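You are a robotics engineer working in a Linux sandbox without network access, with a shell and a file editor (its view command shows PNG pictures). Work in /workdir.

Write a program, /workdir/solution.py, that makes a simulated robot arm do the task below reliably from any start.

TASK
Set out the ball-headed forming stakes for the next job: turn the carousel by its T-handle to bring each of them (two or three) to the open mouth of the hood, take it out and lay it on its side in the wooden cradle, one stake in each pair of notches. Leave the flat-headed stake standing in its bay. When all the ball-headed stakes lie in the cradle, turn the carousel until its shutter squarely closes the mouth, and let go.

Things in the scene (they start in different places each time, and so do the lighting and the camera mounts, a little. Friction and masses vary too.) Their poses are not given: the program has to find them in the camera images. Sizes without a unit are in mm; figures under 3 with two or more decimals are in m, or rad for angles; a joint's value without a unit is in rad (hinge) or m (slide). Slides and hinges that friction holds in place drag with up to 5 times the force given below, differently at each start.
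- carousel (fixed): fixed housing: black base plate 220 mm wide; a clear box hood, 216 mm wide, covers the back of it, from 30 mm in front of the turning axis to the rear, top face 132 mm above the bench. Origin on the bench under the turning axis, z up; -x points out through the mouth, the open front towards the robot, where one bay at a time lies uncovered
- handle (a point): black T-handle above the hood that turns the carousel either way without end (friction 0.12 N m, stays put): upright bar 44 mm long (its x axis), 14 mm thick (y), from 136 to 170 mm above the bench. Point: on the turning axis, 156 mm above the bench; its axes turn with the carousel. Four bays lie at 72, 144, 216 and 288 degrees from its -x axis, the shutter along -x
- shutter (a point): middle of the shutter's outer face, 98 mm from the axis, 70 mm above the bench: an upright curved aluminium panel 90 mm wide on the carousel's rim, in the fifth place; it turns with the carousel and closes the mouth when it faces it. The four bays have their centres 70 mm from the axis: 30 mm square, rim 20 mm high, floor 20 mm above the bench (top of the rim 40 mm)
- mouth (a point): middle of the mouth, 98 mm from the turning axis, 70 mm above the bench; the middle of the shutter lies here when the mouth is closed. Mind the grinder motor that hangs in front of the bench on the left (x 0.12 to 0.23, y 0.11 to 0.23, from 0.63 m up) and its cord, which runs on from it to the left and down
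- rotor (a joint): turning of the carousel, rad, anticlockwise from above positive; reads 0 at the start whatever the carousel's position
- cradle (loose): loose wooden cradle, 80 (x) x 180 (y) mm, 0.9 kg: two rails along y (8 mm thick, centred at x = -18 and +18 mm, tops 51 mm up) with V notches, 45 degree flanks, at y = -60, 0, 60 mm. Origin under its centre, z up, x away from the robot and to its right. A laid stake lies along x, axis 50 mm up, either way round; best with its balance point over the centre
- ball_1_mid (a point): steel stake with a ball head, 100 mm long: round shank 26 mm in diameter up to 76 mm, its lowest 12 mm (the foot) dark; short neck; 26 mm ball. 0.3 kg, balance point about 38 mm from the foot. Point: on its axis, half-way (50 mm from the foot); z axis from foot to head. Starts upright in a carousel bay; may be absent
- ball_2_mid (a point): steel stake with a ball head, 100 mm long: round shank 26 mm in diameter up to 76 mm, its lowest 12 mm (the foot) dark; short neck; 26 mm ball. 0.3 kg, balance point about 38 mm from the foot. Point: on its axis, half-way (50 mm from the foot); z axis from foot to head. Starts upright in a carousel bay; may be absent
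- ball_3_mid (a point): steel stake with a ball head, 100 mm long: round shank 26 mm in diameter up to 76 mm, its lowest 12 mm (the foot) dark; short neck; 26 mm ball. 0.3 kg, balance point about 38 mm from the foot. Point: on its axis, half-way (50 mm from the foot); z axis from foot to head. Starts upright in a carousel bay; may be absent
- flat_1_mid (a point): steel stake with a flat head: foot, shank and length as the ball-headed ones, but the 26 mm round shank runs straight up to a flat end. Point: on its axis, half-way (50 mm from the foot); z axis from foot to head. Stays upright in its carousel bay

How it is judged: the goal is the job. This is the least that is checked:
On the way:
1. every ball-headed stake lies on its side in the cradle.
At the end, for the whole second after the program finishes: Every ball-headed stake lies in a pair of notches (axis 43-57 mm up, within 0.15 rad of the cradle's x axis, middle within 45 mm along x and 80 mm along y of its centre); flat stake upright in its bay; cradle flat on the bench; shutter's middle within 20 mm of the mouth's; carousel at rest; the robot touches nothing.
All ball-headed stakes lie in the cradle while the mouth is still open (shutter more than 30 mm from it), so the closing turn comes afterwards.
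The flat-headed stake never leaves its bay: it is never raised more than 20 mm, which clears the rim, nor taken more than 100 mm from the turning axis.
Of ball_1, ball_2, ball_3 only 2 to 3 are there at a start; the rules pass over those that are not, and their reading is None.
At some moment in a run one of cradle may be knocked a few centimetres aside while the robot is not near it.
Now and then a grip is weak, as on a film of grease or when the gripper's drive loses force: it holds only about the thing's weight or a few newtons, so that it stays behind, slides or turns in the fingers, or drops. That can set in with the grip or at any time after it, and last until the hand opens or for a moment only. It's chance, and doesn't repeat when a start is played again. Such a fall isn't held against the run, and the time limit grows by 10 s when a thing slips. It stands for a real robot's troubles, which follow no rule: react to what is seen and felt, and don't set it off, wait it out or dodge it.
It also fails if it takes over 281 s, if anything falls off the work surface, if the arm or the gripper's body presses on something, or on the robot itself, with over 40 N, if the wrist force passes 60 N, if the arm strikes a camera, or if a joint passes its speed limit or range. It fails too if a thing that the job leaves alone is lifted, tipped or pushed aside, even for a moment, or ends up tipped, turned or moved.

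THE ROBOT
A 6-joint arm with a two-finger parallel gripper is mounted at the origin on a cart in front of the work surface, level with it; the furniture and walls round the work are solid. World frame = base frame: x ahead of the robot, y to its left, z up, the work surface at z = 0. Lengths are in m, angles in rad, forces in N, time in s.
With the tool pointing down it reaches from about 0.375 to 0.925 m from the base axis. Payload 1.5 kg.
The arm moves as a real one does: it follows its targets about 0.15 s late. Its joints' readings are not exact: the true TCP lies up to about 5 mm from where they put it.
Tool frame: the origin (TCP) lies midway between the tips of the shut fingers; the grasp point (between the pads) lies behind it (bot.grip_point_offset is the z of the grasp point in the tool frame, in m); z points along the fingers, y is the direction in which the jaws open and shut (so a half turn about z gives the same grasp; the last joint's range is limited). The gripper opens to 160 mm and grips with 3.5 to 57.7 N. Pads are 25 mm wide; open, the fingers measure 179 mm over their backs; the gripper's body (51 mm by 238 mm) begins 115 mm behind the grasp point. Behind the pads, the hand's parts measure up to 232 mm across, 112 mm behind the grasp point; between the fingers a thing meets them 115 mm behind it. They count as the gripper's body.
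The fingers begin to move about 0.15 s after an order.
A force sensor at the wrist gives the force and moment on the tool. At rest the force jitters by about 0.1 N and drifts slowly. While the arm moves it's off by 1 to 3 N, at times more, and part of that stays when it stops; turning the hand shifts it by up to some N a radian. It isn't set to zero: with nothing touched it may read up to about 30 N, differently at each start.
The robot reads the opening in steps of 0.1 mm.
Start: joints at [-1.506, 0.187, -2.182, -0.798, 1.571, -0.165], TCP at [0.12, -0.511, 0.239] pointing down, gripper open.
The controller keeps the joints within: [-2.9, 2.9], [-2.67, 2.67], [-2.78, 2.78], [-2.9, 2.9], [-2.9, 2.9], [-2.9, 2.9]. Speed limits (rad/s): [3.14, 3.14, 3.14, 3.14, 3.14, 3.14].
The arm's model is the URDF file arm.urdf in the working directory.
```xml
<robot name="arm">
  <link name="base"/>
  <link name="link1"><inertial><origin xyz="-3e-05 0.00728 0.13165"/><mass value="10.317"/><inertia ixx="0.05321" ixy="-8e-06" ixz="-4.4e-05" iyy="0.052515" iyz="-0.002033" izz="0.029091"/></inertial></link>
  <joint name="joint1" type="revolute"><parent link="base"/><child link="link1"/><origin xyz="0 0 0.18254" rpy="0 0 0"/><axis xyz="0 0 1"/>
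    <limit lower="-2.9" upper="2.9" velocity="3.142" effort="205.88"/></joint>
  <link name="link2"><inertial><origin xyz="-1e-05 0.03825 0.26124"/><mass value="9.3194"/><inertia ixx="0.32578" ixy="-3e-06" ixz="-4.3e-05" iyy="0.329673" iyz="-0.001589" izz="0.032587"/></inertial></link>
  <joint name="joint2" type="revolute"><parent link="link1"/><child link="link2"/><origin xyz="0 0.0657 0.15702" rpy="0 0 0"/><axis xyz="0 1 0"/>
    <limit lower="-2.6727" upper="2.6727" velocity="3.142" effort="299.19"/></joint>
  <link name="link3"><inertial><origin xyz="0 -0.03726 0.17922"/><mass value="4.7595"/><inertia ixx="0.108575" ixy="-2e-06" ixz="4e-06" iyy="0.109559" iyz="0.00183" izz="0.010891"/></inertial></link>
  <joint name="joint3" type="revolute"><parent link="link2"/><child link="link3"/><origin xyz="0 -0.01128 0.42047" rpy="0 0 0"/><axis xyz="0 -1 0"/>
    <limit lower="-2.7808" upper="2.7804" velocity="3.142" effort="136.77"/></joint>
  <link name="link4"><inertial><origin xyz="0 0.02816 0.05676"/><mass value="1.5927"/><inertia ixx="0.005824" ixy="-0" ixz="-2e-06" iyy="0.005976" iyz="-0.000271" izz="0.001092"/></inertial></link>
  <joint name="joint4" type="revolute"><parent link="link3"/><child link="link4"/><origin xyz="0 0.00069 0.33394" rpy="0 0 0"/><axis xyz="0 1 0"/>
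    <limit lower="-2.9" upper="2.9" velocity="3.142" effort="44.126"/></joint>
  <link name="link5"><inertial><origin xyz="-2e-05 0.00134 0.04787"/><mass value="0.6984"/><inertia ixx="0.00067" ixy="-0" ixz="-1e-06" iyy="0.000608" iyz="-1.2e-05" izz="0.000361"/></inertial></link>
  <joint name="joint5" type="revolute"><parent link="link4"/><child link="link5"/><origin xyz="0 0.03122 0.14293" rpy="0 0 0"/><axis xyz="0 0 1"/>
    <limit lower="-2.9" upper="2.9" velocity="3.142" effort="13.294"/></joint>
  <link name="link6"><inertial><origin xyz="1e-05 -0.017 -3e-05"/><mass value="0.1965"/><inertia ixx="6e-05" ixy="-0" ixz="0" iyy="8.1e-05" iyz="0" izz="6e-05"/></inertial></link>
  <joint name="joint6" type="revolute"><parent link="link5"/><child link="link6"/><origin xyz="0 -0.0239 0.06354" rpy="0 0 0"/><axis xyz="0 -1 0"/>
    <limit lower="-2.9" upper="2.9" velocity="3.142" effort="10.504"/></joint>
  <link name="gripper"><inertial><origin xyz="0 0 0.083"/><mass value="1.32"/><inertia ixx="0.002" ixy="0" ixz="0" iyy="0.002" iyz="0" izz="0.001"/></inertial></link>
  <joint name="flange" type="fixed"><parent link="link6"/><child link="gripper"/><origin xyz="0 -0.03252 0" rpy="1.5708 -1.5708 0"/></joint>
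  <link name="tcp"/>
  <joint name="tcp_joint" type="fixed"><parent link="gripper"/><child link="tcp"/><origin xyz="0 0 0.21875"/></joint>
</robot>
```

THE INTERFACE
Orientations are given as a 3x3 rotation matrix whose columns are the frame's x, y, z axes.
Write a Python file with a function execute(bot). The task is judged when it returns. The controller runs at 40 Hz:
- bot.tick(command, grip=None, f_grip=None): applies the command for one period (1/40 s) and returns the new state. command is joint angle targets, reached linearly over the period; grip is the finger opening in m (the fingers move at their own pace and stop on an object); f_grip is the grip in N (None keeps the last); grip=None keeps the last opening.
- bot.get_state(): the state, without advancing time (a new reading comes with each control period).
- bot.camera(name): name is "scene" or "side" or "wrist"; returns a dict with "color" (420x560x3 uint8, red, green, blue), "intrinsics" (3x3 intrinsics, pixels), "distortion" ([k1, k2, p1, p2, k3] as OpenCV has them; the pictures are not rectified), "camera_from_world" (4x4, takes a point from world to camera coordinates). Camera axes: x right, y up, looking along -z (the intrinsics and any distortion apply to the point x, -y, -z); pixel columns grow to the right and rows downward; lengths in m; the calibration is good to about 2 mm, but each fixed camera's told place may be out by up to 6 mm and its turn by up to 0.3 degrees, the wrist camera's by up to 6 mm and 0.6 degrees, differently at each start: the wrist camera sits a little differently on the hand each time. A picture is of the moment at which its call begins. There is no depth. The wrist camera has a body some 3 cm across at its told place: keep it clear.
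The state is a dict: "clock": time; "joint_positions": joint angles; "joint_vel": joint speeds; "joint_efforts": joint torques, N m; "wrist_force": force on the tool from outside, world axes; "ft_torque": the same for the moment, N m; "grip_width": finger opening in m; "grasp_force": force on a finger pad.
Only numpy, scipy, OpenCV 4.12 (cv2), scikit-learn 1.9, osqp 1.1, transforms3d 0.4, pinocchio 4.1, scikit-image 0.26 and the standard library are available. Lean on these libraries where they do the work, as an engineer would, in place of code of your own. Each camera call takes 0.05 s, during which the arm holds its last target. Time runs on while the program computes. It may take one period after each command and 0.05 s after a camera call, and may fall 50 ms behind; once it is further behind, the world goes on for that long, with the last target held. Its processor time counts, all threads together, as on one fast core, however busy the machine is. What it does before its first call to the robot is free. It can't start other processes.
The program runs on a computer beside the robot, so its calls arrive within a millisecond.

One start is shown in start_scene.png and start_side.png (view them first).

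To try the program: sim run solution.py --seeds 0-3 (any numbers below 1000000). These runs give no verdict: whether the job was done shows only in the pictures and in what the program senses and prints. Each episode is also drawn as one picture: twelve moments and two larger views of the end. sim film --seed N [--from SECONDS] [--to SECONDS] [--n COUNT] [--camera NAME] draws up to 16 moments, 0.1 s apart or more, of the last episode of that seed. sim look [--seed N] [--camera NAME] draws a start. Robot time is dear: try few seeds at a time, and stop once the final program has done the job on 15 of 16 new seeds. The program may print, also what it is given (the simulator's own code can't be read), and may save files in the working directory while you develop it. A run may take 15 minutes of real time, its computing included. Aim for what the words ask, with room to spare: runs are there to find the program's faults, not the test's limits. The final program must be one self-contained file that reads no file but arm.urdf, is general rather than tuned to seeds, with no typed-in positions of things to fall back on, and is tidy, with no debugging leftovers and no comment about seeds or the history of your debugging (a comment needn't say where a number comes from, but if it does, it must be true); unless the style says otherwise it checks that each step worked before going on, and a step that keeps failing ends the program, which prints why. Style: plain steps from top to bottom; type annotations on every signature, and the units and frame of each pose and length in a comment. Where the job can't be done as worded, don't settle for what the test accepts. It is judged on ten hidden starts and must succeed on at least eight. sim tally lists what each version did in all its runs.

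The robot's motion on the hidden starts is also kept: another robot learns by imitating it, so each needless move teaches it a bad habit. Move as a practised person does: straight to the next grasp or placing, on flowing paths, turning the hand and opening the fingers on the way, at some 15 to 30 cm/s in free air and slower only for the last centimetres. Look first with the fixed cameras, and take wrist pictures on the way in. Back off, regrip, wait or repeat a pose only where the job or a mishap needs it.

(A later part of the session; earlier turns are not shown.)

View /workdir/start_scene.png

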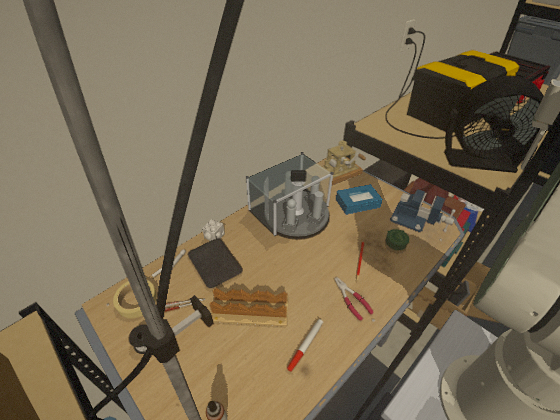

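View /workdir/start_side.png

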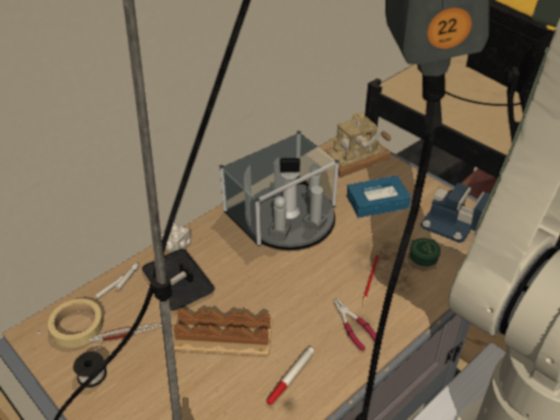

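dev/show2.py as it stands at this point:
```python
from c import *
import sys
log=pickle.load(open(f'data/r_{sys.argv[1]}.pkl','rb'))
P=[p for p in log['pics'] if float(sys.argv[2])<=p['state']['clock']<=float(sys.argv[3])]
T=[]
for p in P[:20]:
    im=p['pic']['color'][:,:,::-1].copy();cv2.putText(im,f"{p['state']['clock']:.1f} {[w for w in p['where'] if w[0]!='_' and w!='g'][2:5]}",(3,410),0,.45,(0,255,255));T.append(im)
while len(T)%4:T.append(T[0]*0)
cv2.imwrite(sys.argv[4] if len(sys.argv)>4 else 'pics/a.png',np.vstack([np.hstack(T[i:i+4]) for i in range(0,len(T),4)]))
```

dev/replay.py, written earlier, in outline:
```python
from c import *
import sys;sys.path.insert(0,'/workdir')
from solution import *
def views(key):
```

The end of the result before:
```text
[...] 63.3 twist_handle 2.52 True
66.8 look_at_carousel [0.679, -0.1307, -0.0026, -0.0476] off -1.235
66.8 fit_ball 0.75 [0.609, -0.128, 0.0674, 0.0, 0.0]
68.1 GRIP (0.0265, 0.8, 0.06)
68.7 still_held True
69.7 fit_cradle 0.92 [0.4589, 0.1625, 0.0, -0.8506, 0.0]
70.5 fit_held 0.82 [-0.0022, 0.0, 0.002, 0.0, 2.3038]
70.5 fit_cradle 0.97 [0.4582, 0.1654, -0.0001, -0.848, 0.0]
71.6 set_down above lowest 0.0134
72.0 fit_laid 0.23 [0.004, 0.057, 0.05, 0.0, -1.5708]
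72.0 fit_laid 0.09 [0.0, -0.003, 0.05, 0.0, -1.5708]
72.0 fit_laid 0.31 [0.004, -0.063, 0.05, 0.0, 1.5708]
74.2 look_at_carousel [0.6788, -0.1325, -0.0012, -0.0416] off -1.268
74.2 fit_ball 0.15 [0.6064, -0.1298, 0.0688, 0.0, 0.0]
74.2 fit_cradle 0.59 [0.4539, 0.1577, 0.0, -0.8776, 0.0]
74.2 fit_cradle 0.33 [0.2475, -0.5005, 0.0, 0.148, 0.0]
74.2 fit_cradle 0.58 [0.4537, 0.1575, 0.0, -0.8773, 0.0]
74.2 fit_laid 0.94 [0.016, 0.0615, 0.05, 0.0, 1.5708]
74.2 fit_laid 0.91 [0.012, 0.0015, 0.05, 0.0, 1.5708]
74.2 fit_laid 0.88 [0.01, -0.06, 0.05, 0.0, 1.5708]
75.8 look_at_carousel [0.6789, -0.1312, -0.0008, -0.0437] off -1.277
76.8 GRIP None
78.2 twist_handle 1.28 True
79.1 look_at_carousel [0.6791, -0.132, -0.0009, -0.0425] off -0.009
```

```bash
cd /workdir && python dev/show2.py 029662 17 74.6 pics/a0.png; python dev/show2.py 029662 17.85 46 pics/a.png; python dev/show2.py 029662 57 81 pics/a2.png; python dev/show2.py 136966 14.45 44.5 pics/a3.png;  python dev/show2.py 136966 53 80 pics/a4.png
```

View /workdir/pics/a.png

View /workdir/pics/a2.png

View /workdir/pics/a3.png

View /workdir/pics/a4.png

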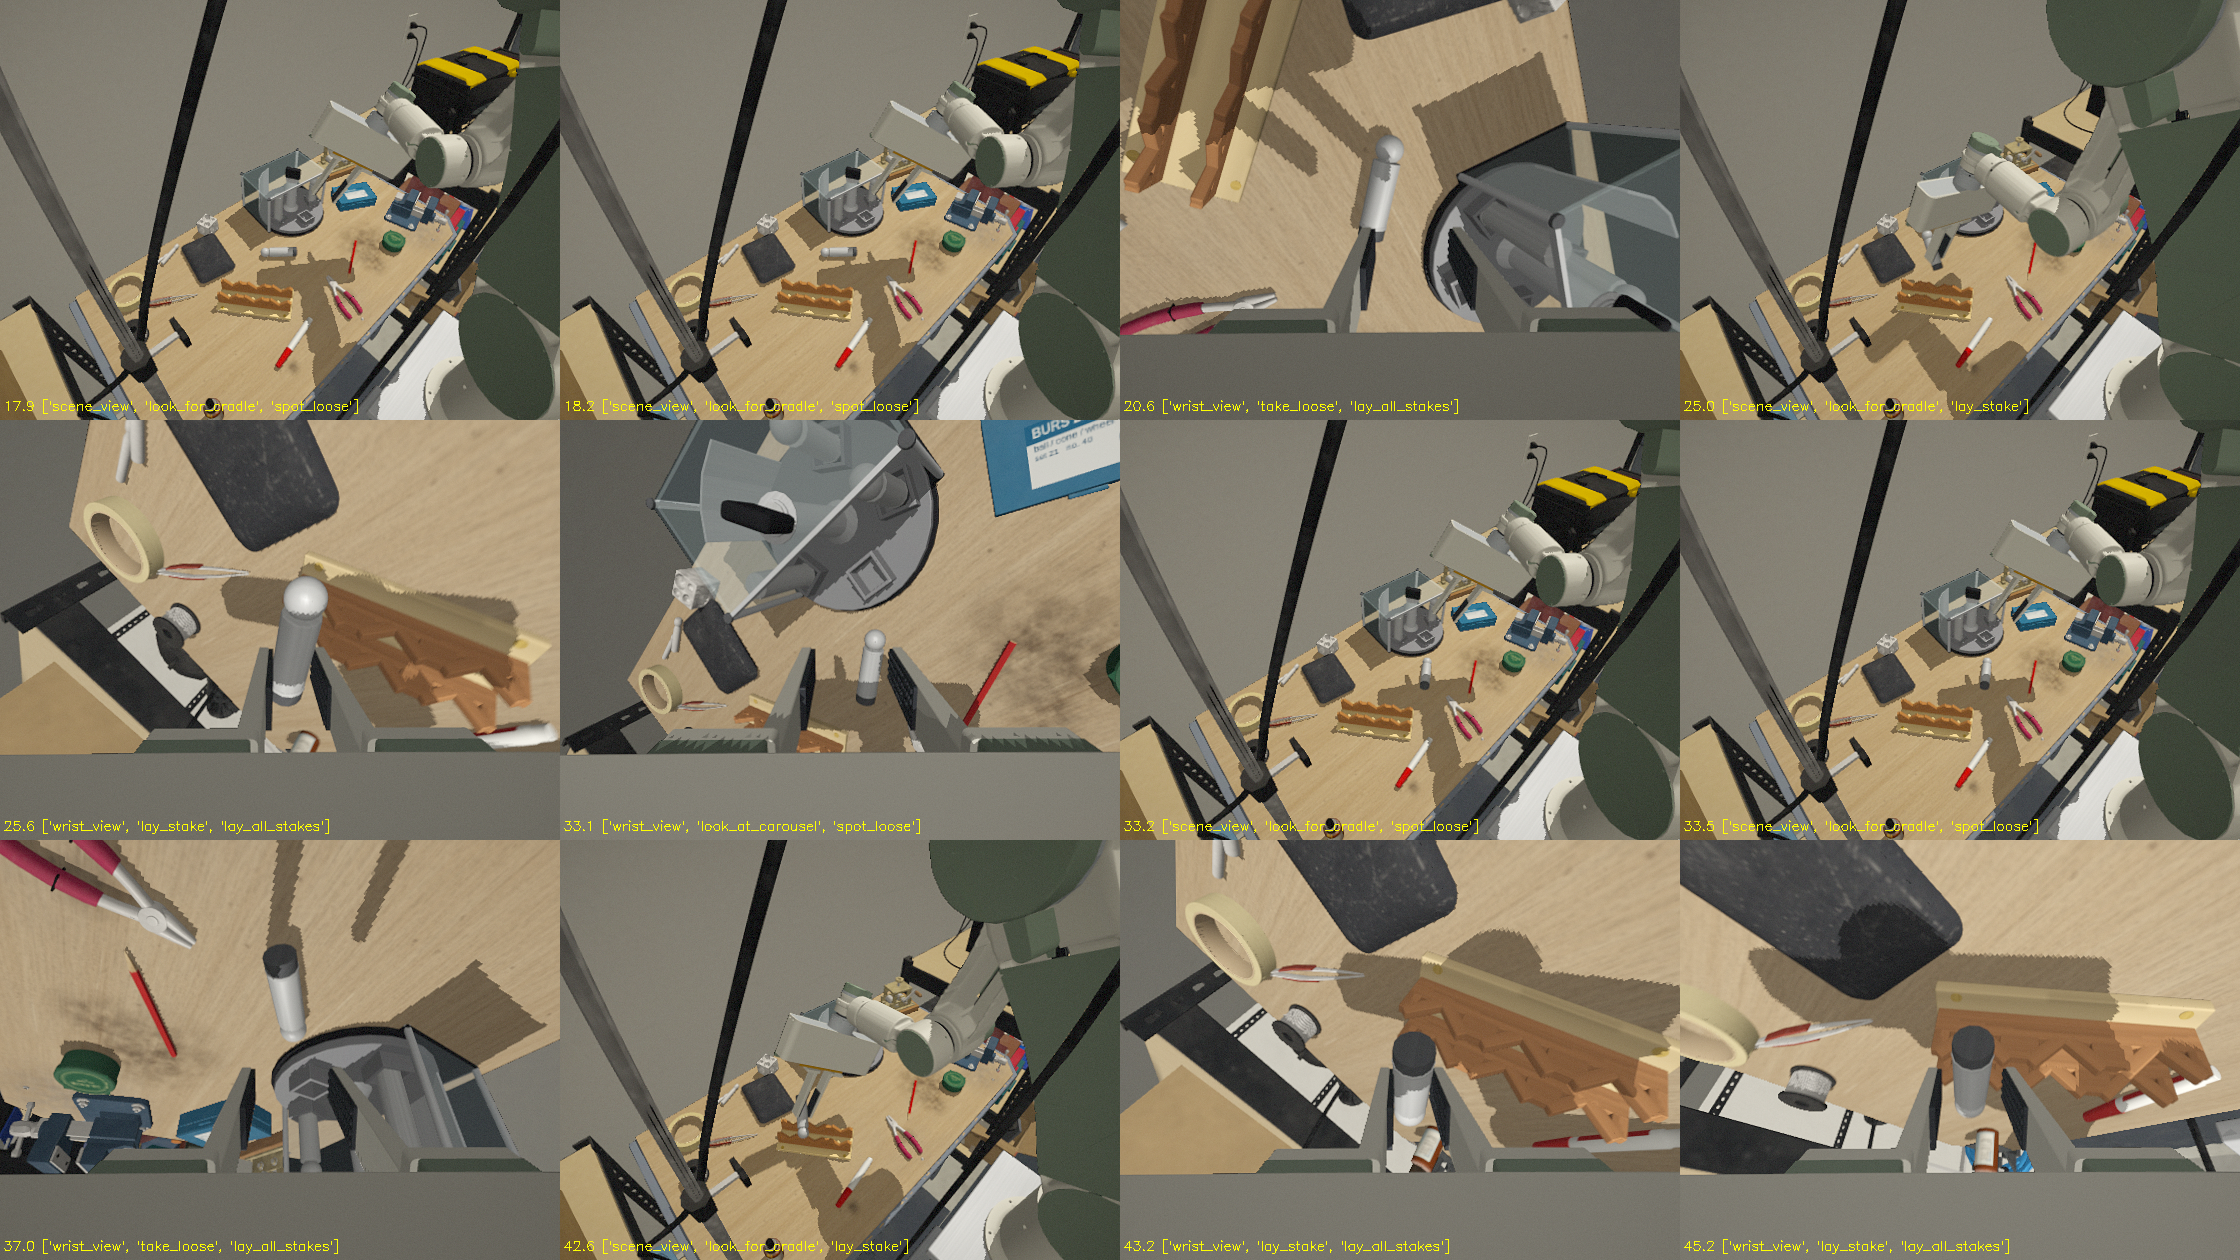

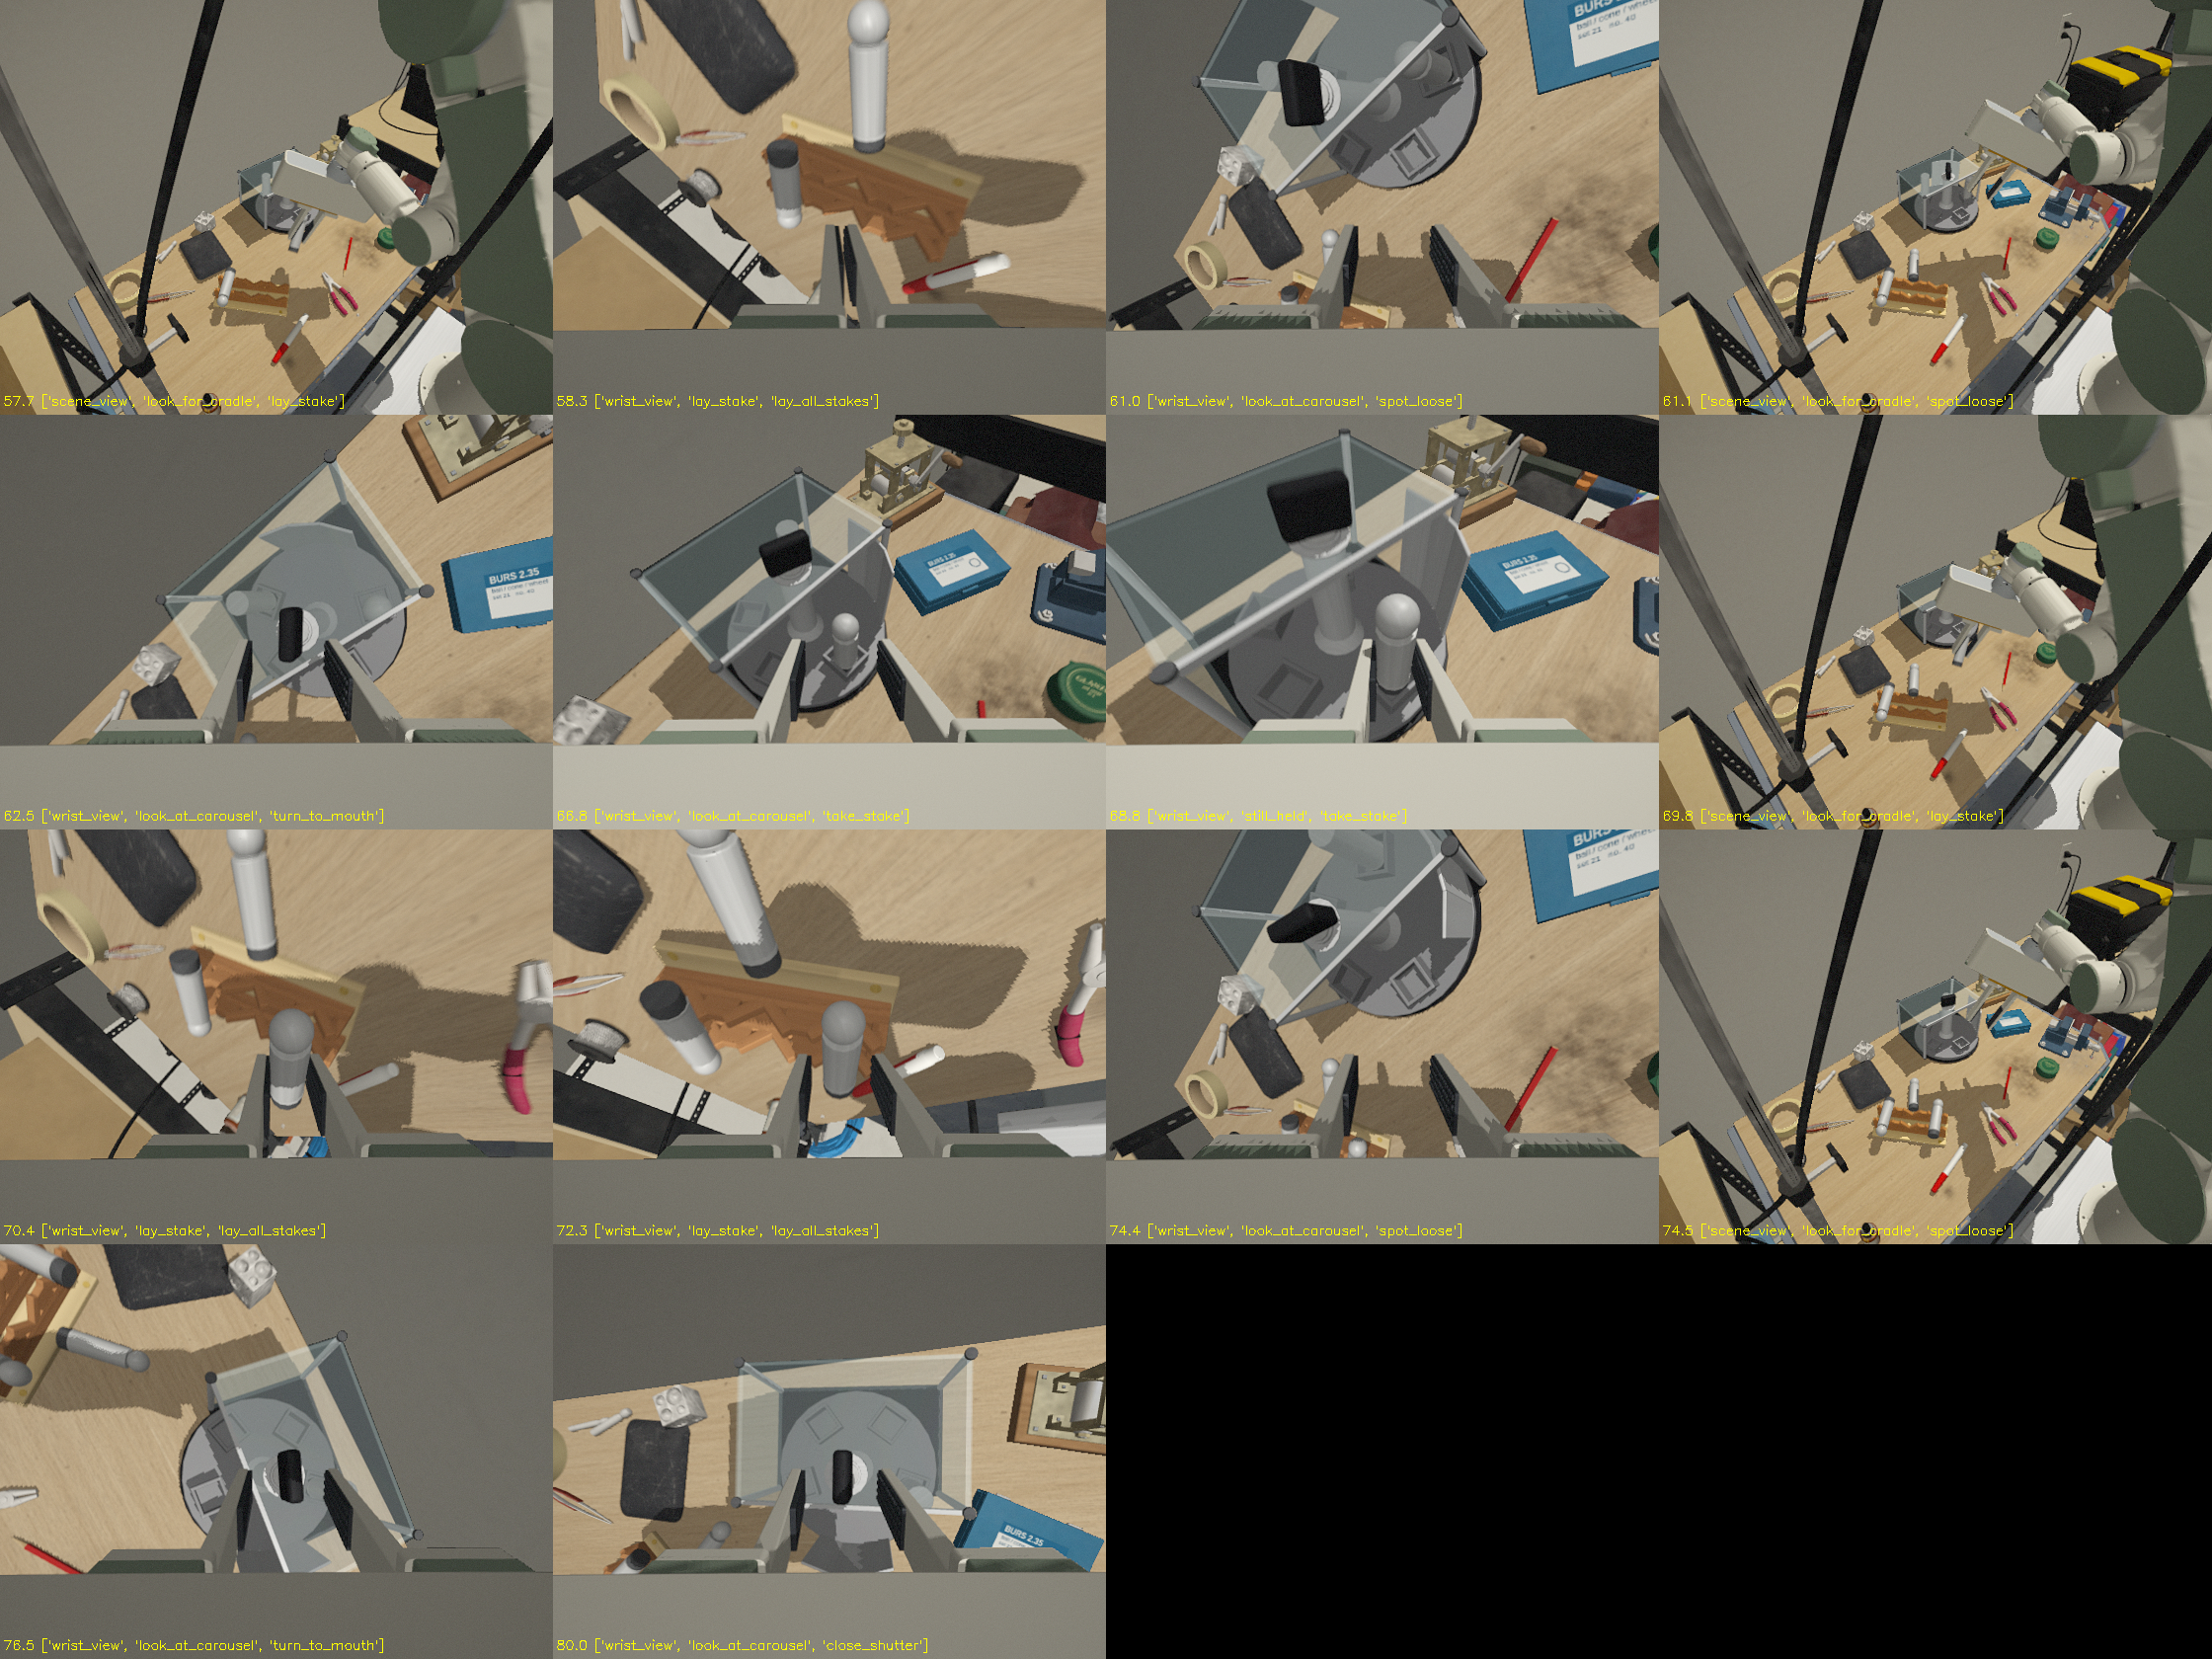

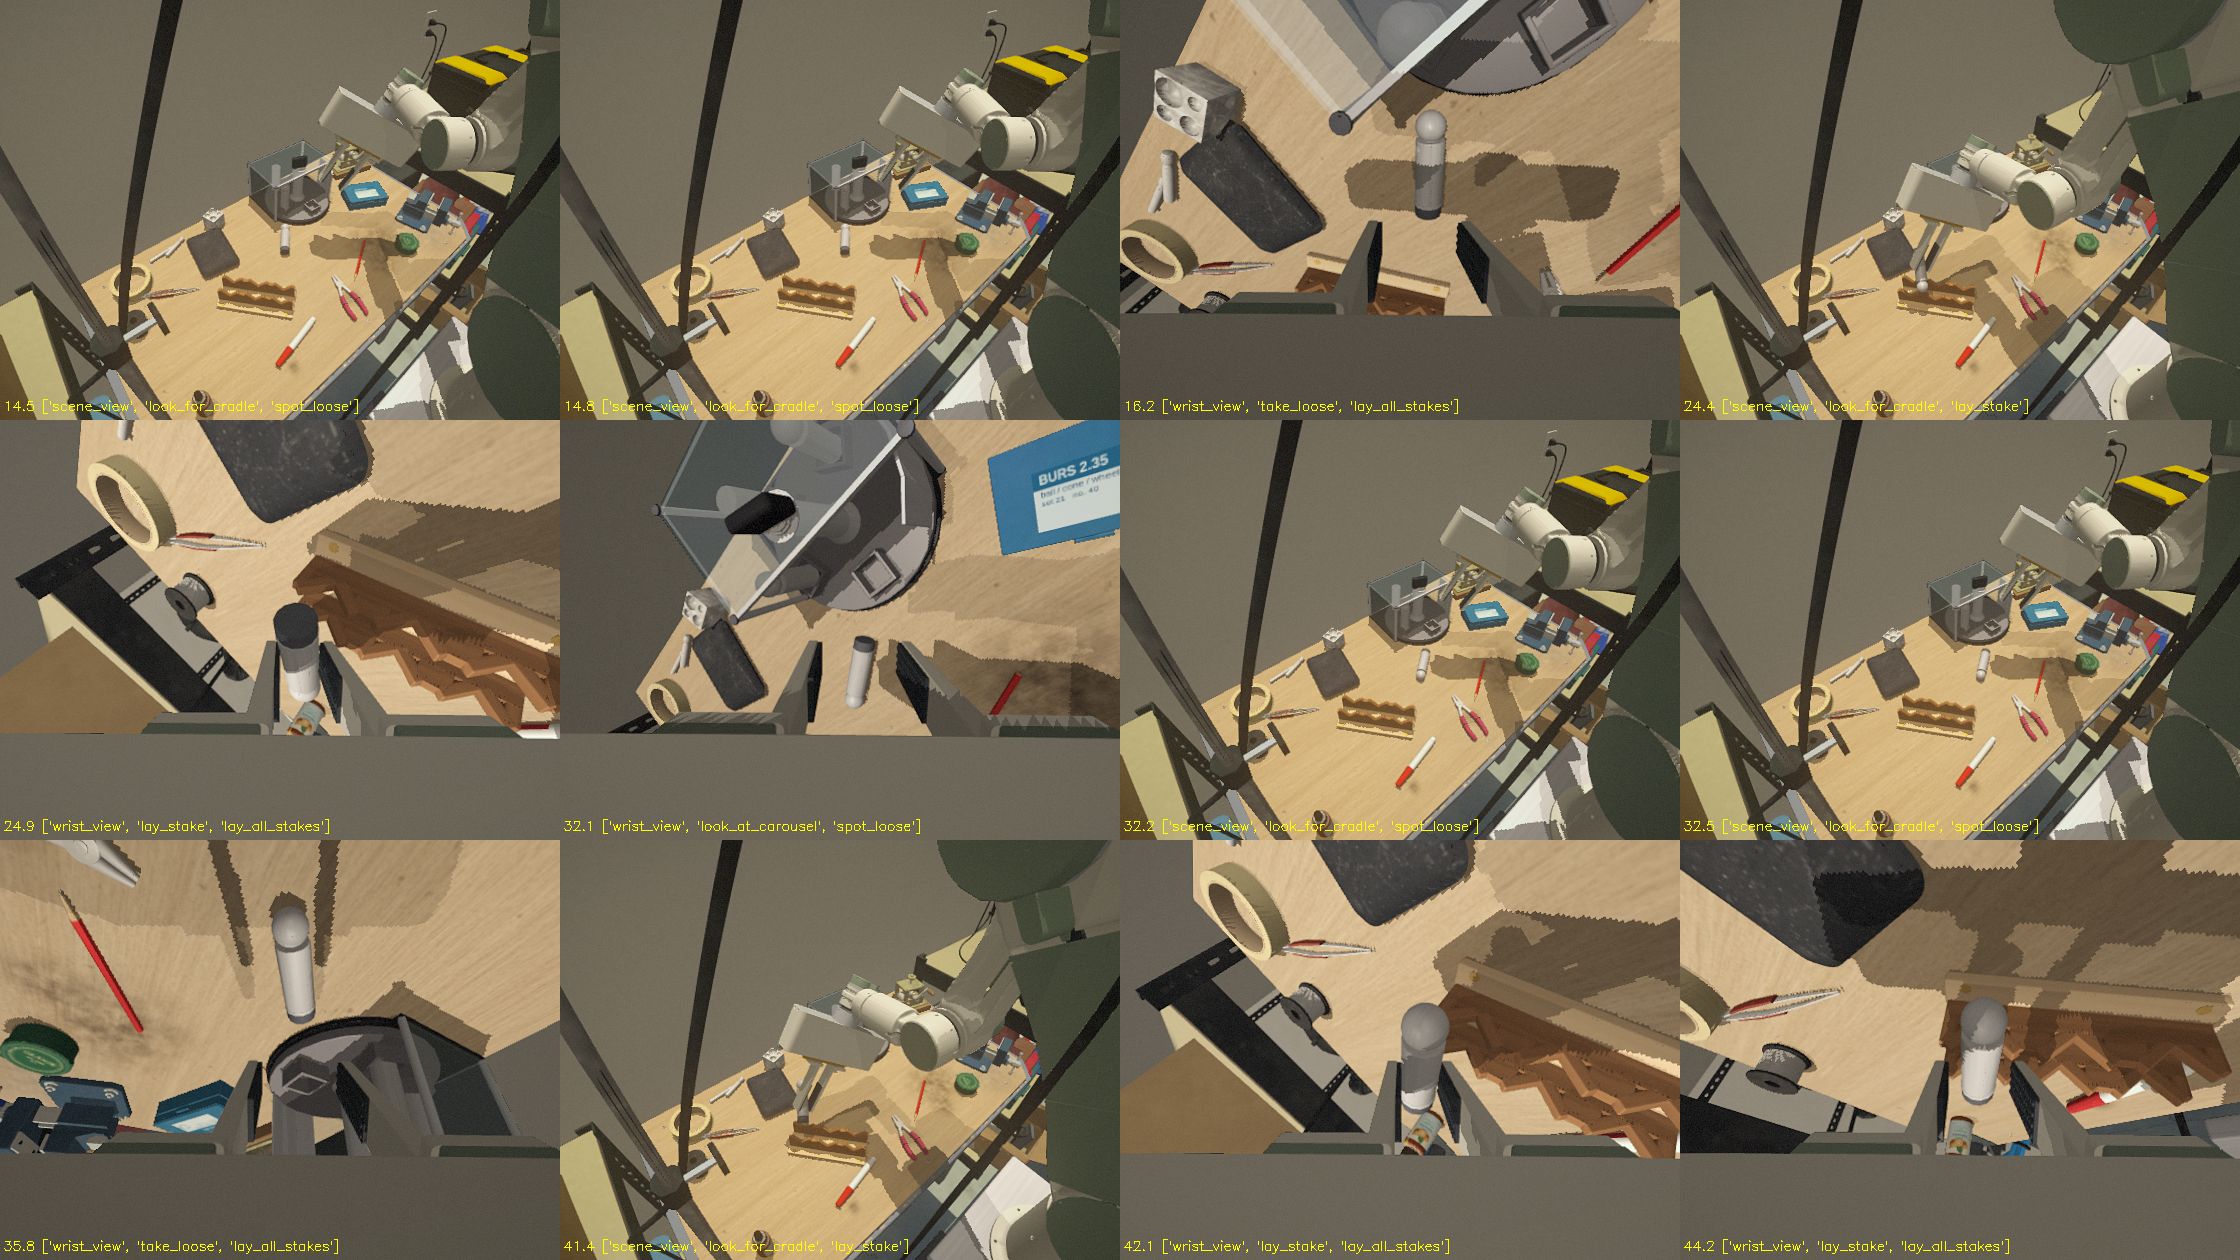

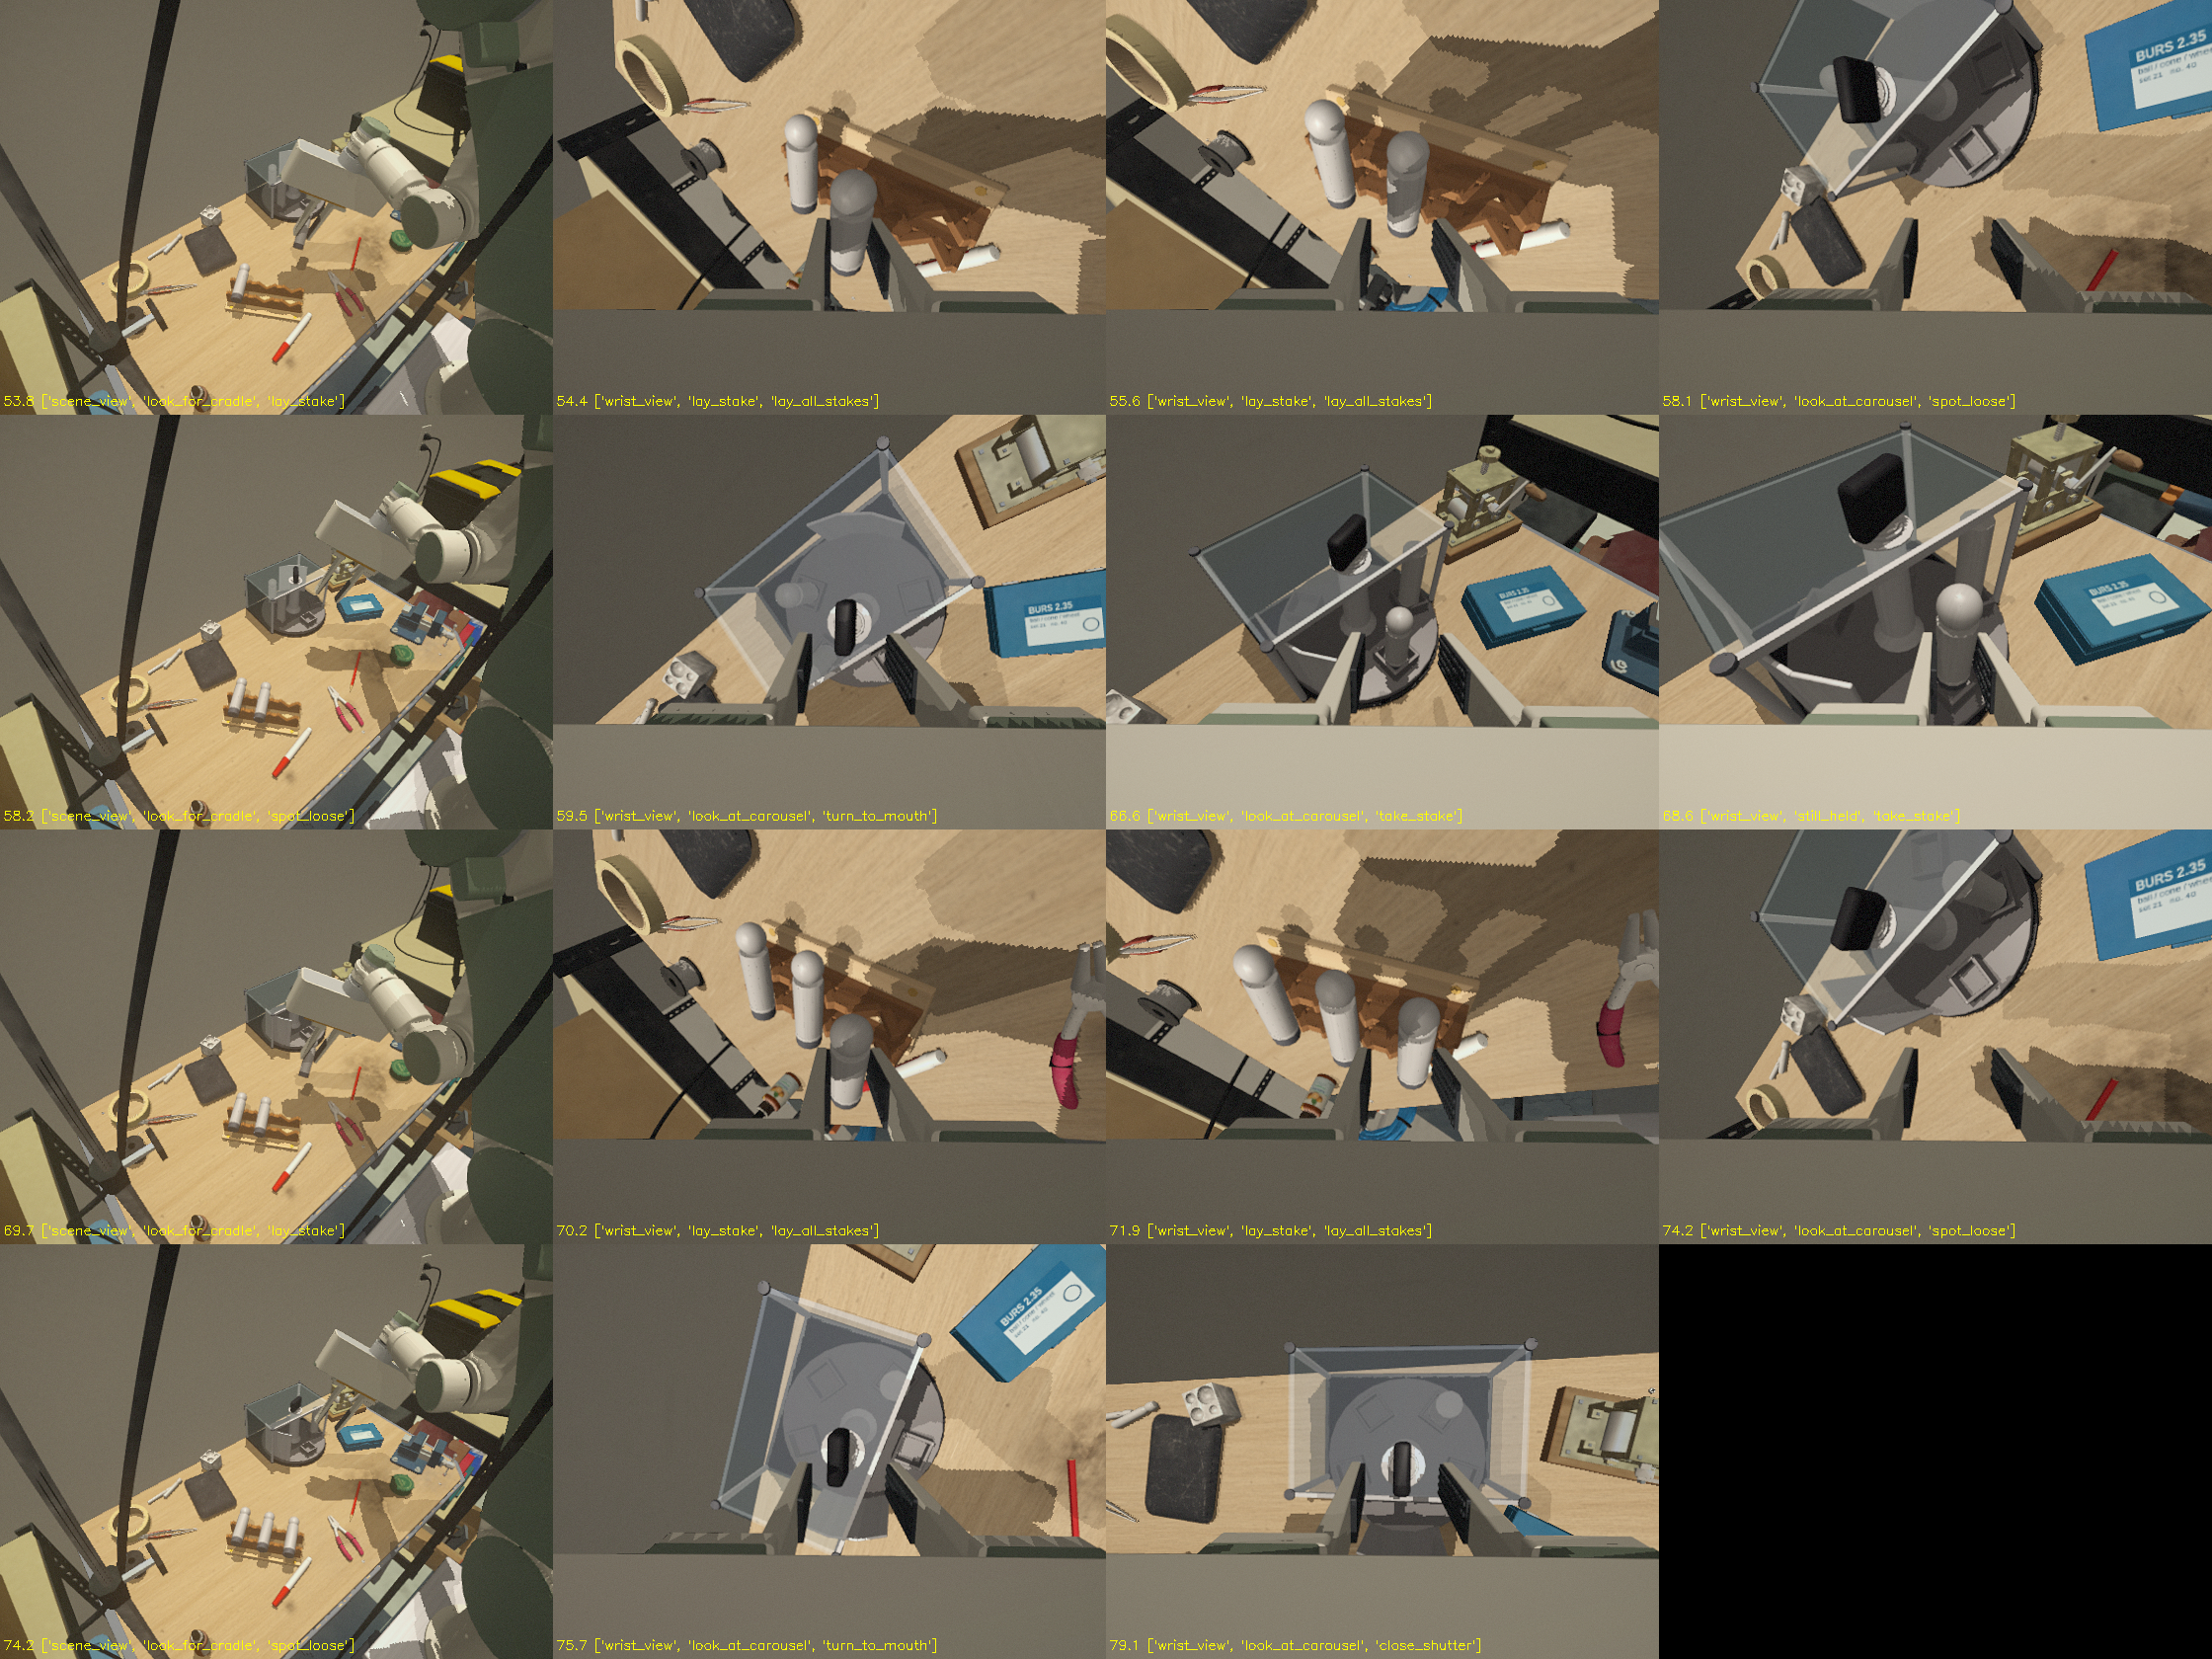

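```bash
cd /workdir && sim film --seed 30 --from 21.5 --to 25.5 --n 12 --camera wrist; sim film --seed 31 --from 19.5 --to 25 --n 12 --camera wrist; python - <<'E'
import sys;sys.path.insert(0,'dev')
from replay import *
for key,ts,st in(('029662',(20.6,22.9,23.3,25.6),[0.5495, 0.0303, 0.013, 0.8688, 1.5708,0]),('029662',(39.2,),[0.4983, -0.025, 0.013, -0.895, 1.5708,0]),('136966',(16.2,20.9,21.3,24.9),[0.578, 0.0033, 0.013, -0.7159, 1.5708,0])):
    log=pickle.load(open(f'data/r_{key}.pkl','rb'));K=[k[2] for k in log['ticks']]
    for t in ts:
        k=min(K,key=lambda k:abs(k['clock']-t));T=fk(k['joint_positions']);print(key,t,hand_of(T).round(3),round(k['grip_width'],4),held_pose(T,np.array(st)).round(3),np.linalg.solve(T,matrix_of(np.array(st)))[1,2:].round(3))
E
```

```text
picture: /workdir/pics/part_2_30.png
picture: /workdir/pics/part_3_31.png
029662 20.6 [ 0.543  0.013  0.094 -0.2    0.244  1.092] 0.051 [0.028 0.    0.074 0.    1.629 0.   ] [ 0.229 -0.025]
029662 22.9 [0.538 0.014 0.009 0.136 0.485 0.982] 0.0263 [ 0.016  0.    -0.012  0.     2.031  0.   ] [0.148 0.002]
029662 23.3 [0.538 0.016 0.018 0.097 0.458 0.985] 0.0263 [ 0.019  0.    -0.003  0.     1.985  0.   ] [0.151 0.001]
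029662 25.6 [ 0.528  0.202  0.087  0.072 -0.722 -0.637] 0.0263 [ 0.123  0.    -0.06   0.     0.376  0.   ] [-0.868  0.129]
029662 39.2 [ 0.496 -0.022  0.009 -0.459  0.572  2.247] 0.0251 [-0.005  0.    -0.     0.    -0.837  0.   ] [ 0. -0.]
136966 16.2 [ 0.565  0.012  0.092  0.162 -0.369 -0.71 ] 0.051 [0.042 0.    0.067 0.    1.934 0.   ] [-0.025  0.011]
136966 20.9 [ 0.574  0.005  0.009 -0.475  0.558  2.276] 0.0264 [-0.005  0.    -0.     0.    -0.838  0.   ] [0.149 0.002]
136966 21.3 [ 0.573  0.006  0.015 -0.471  0.556  2.278] 0.0265 [-0.003  0.     0.004  0.    -0.842  0.   ] [0.148 0.002]
136966 24.9 [ 0.523  0.212  0.085  0.163 -0.838 -0.591] 0.0265 [ 0.148  0.    -0.115  0.     2.208  0.   ] [-0.067  0.129]
```

View /workdir/pics/part_2_30.png

View /workdir/pics/part_3_31.png

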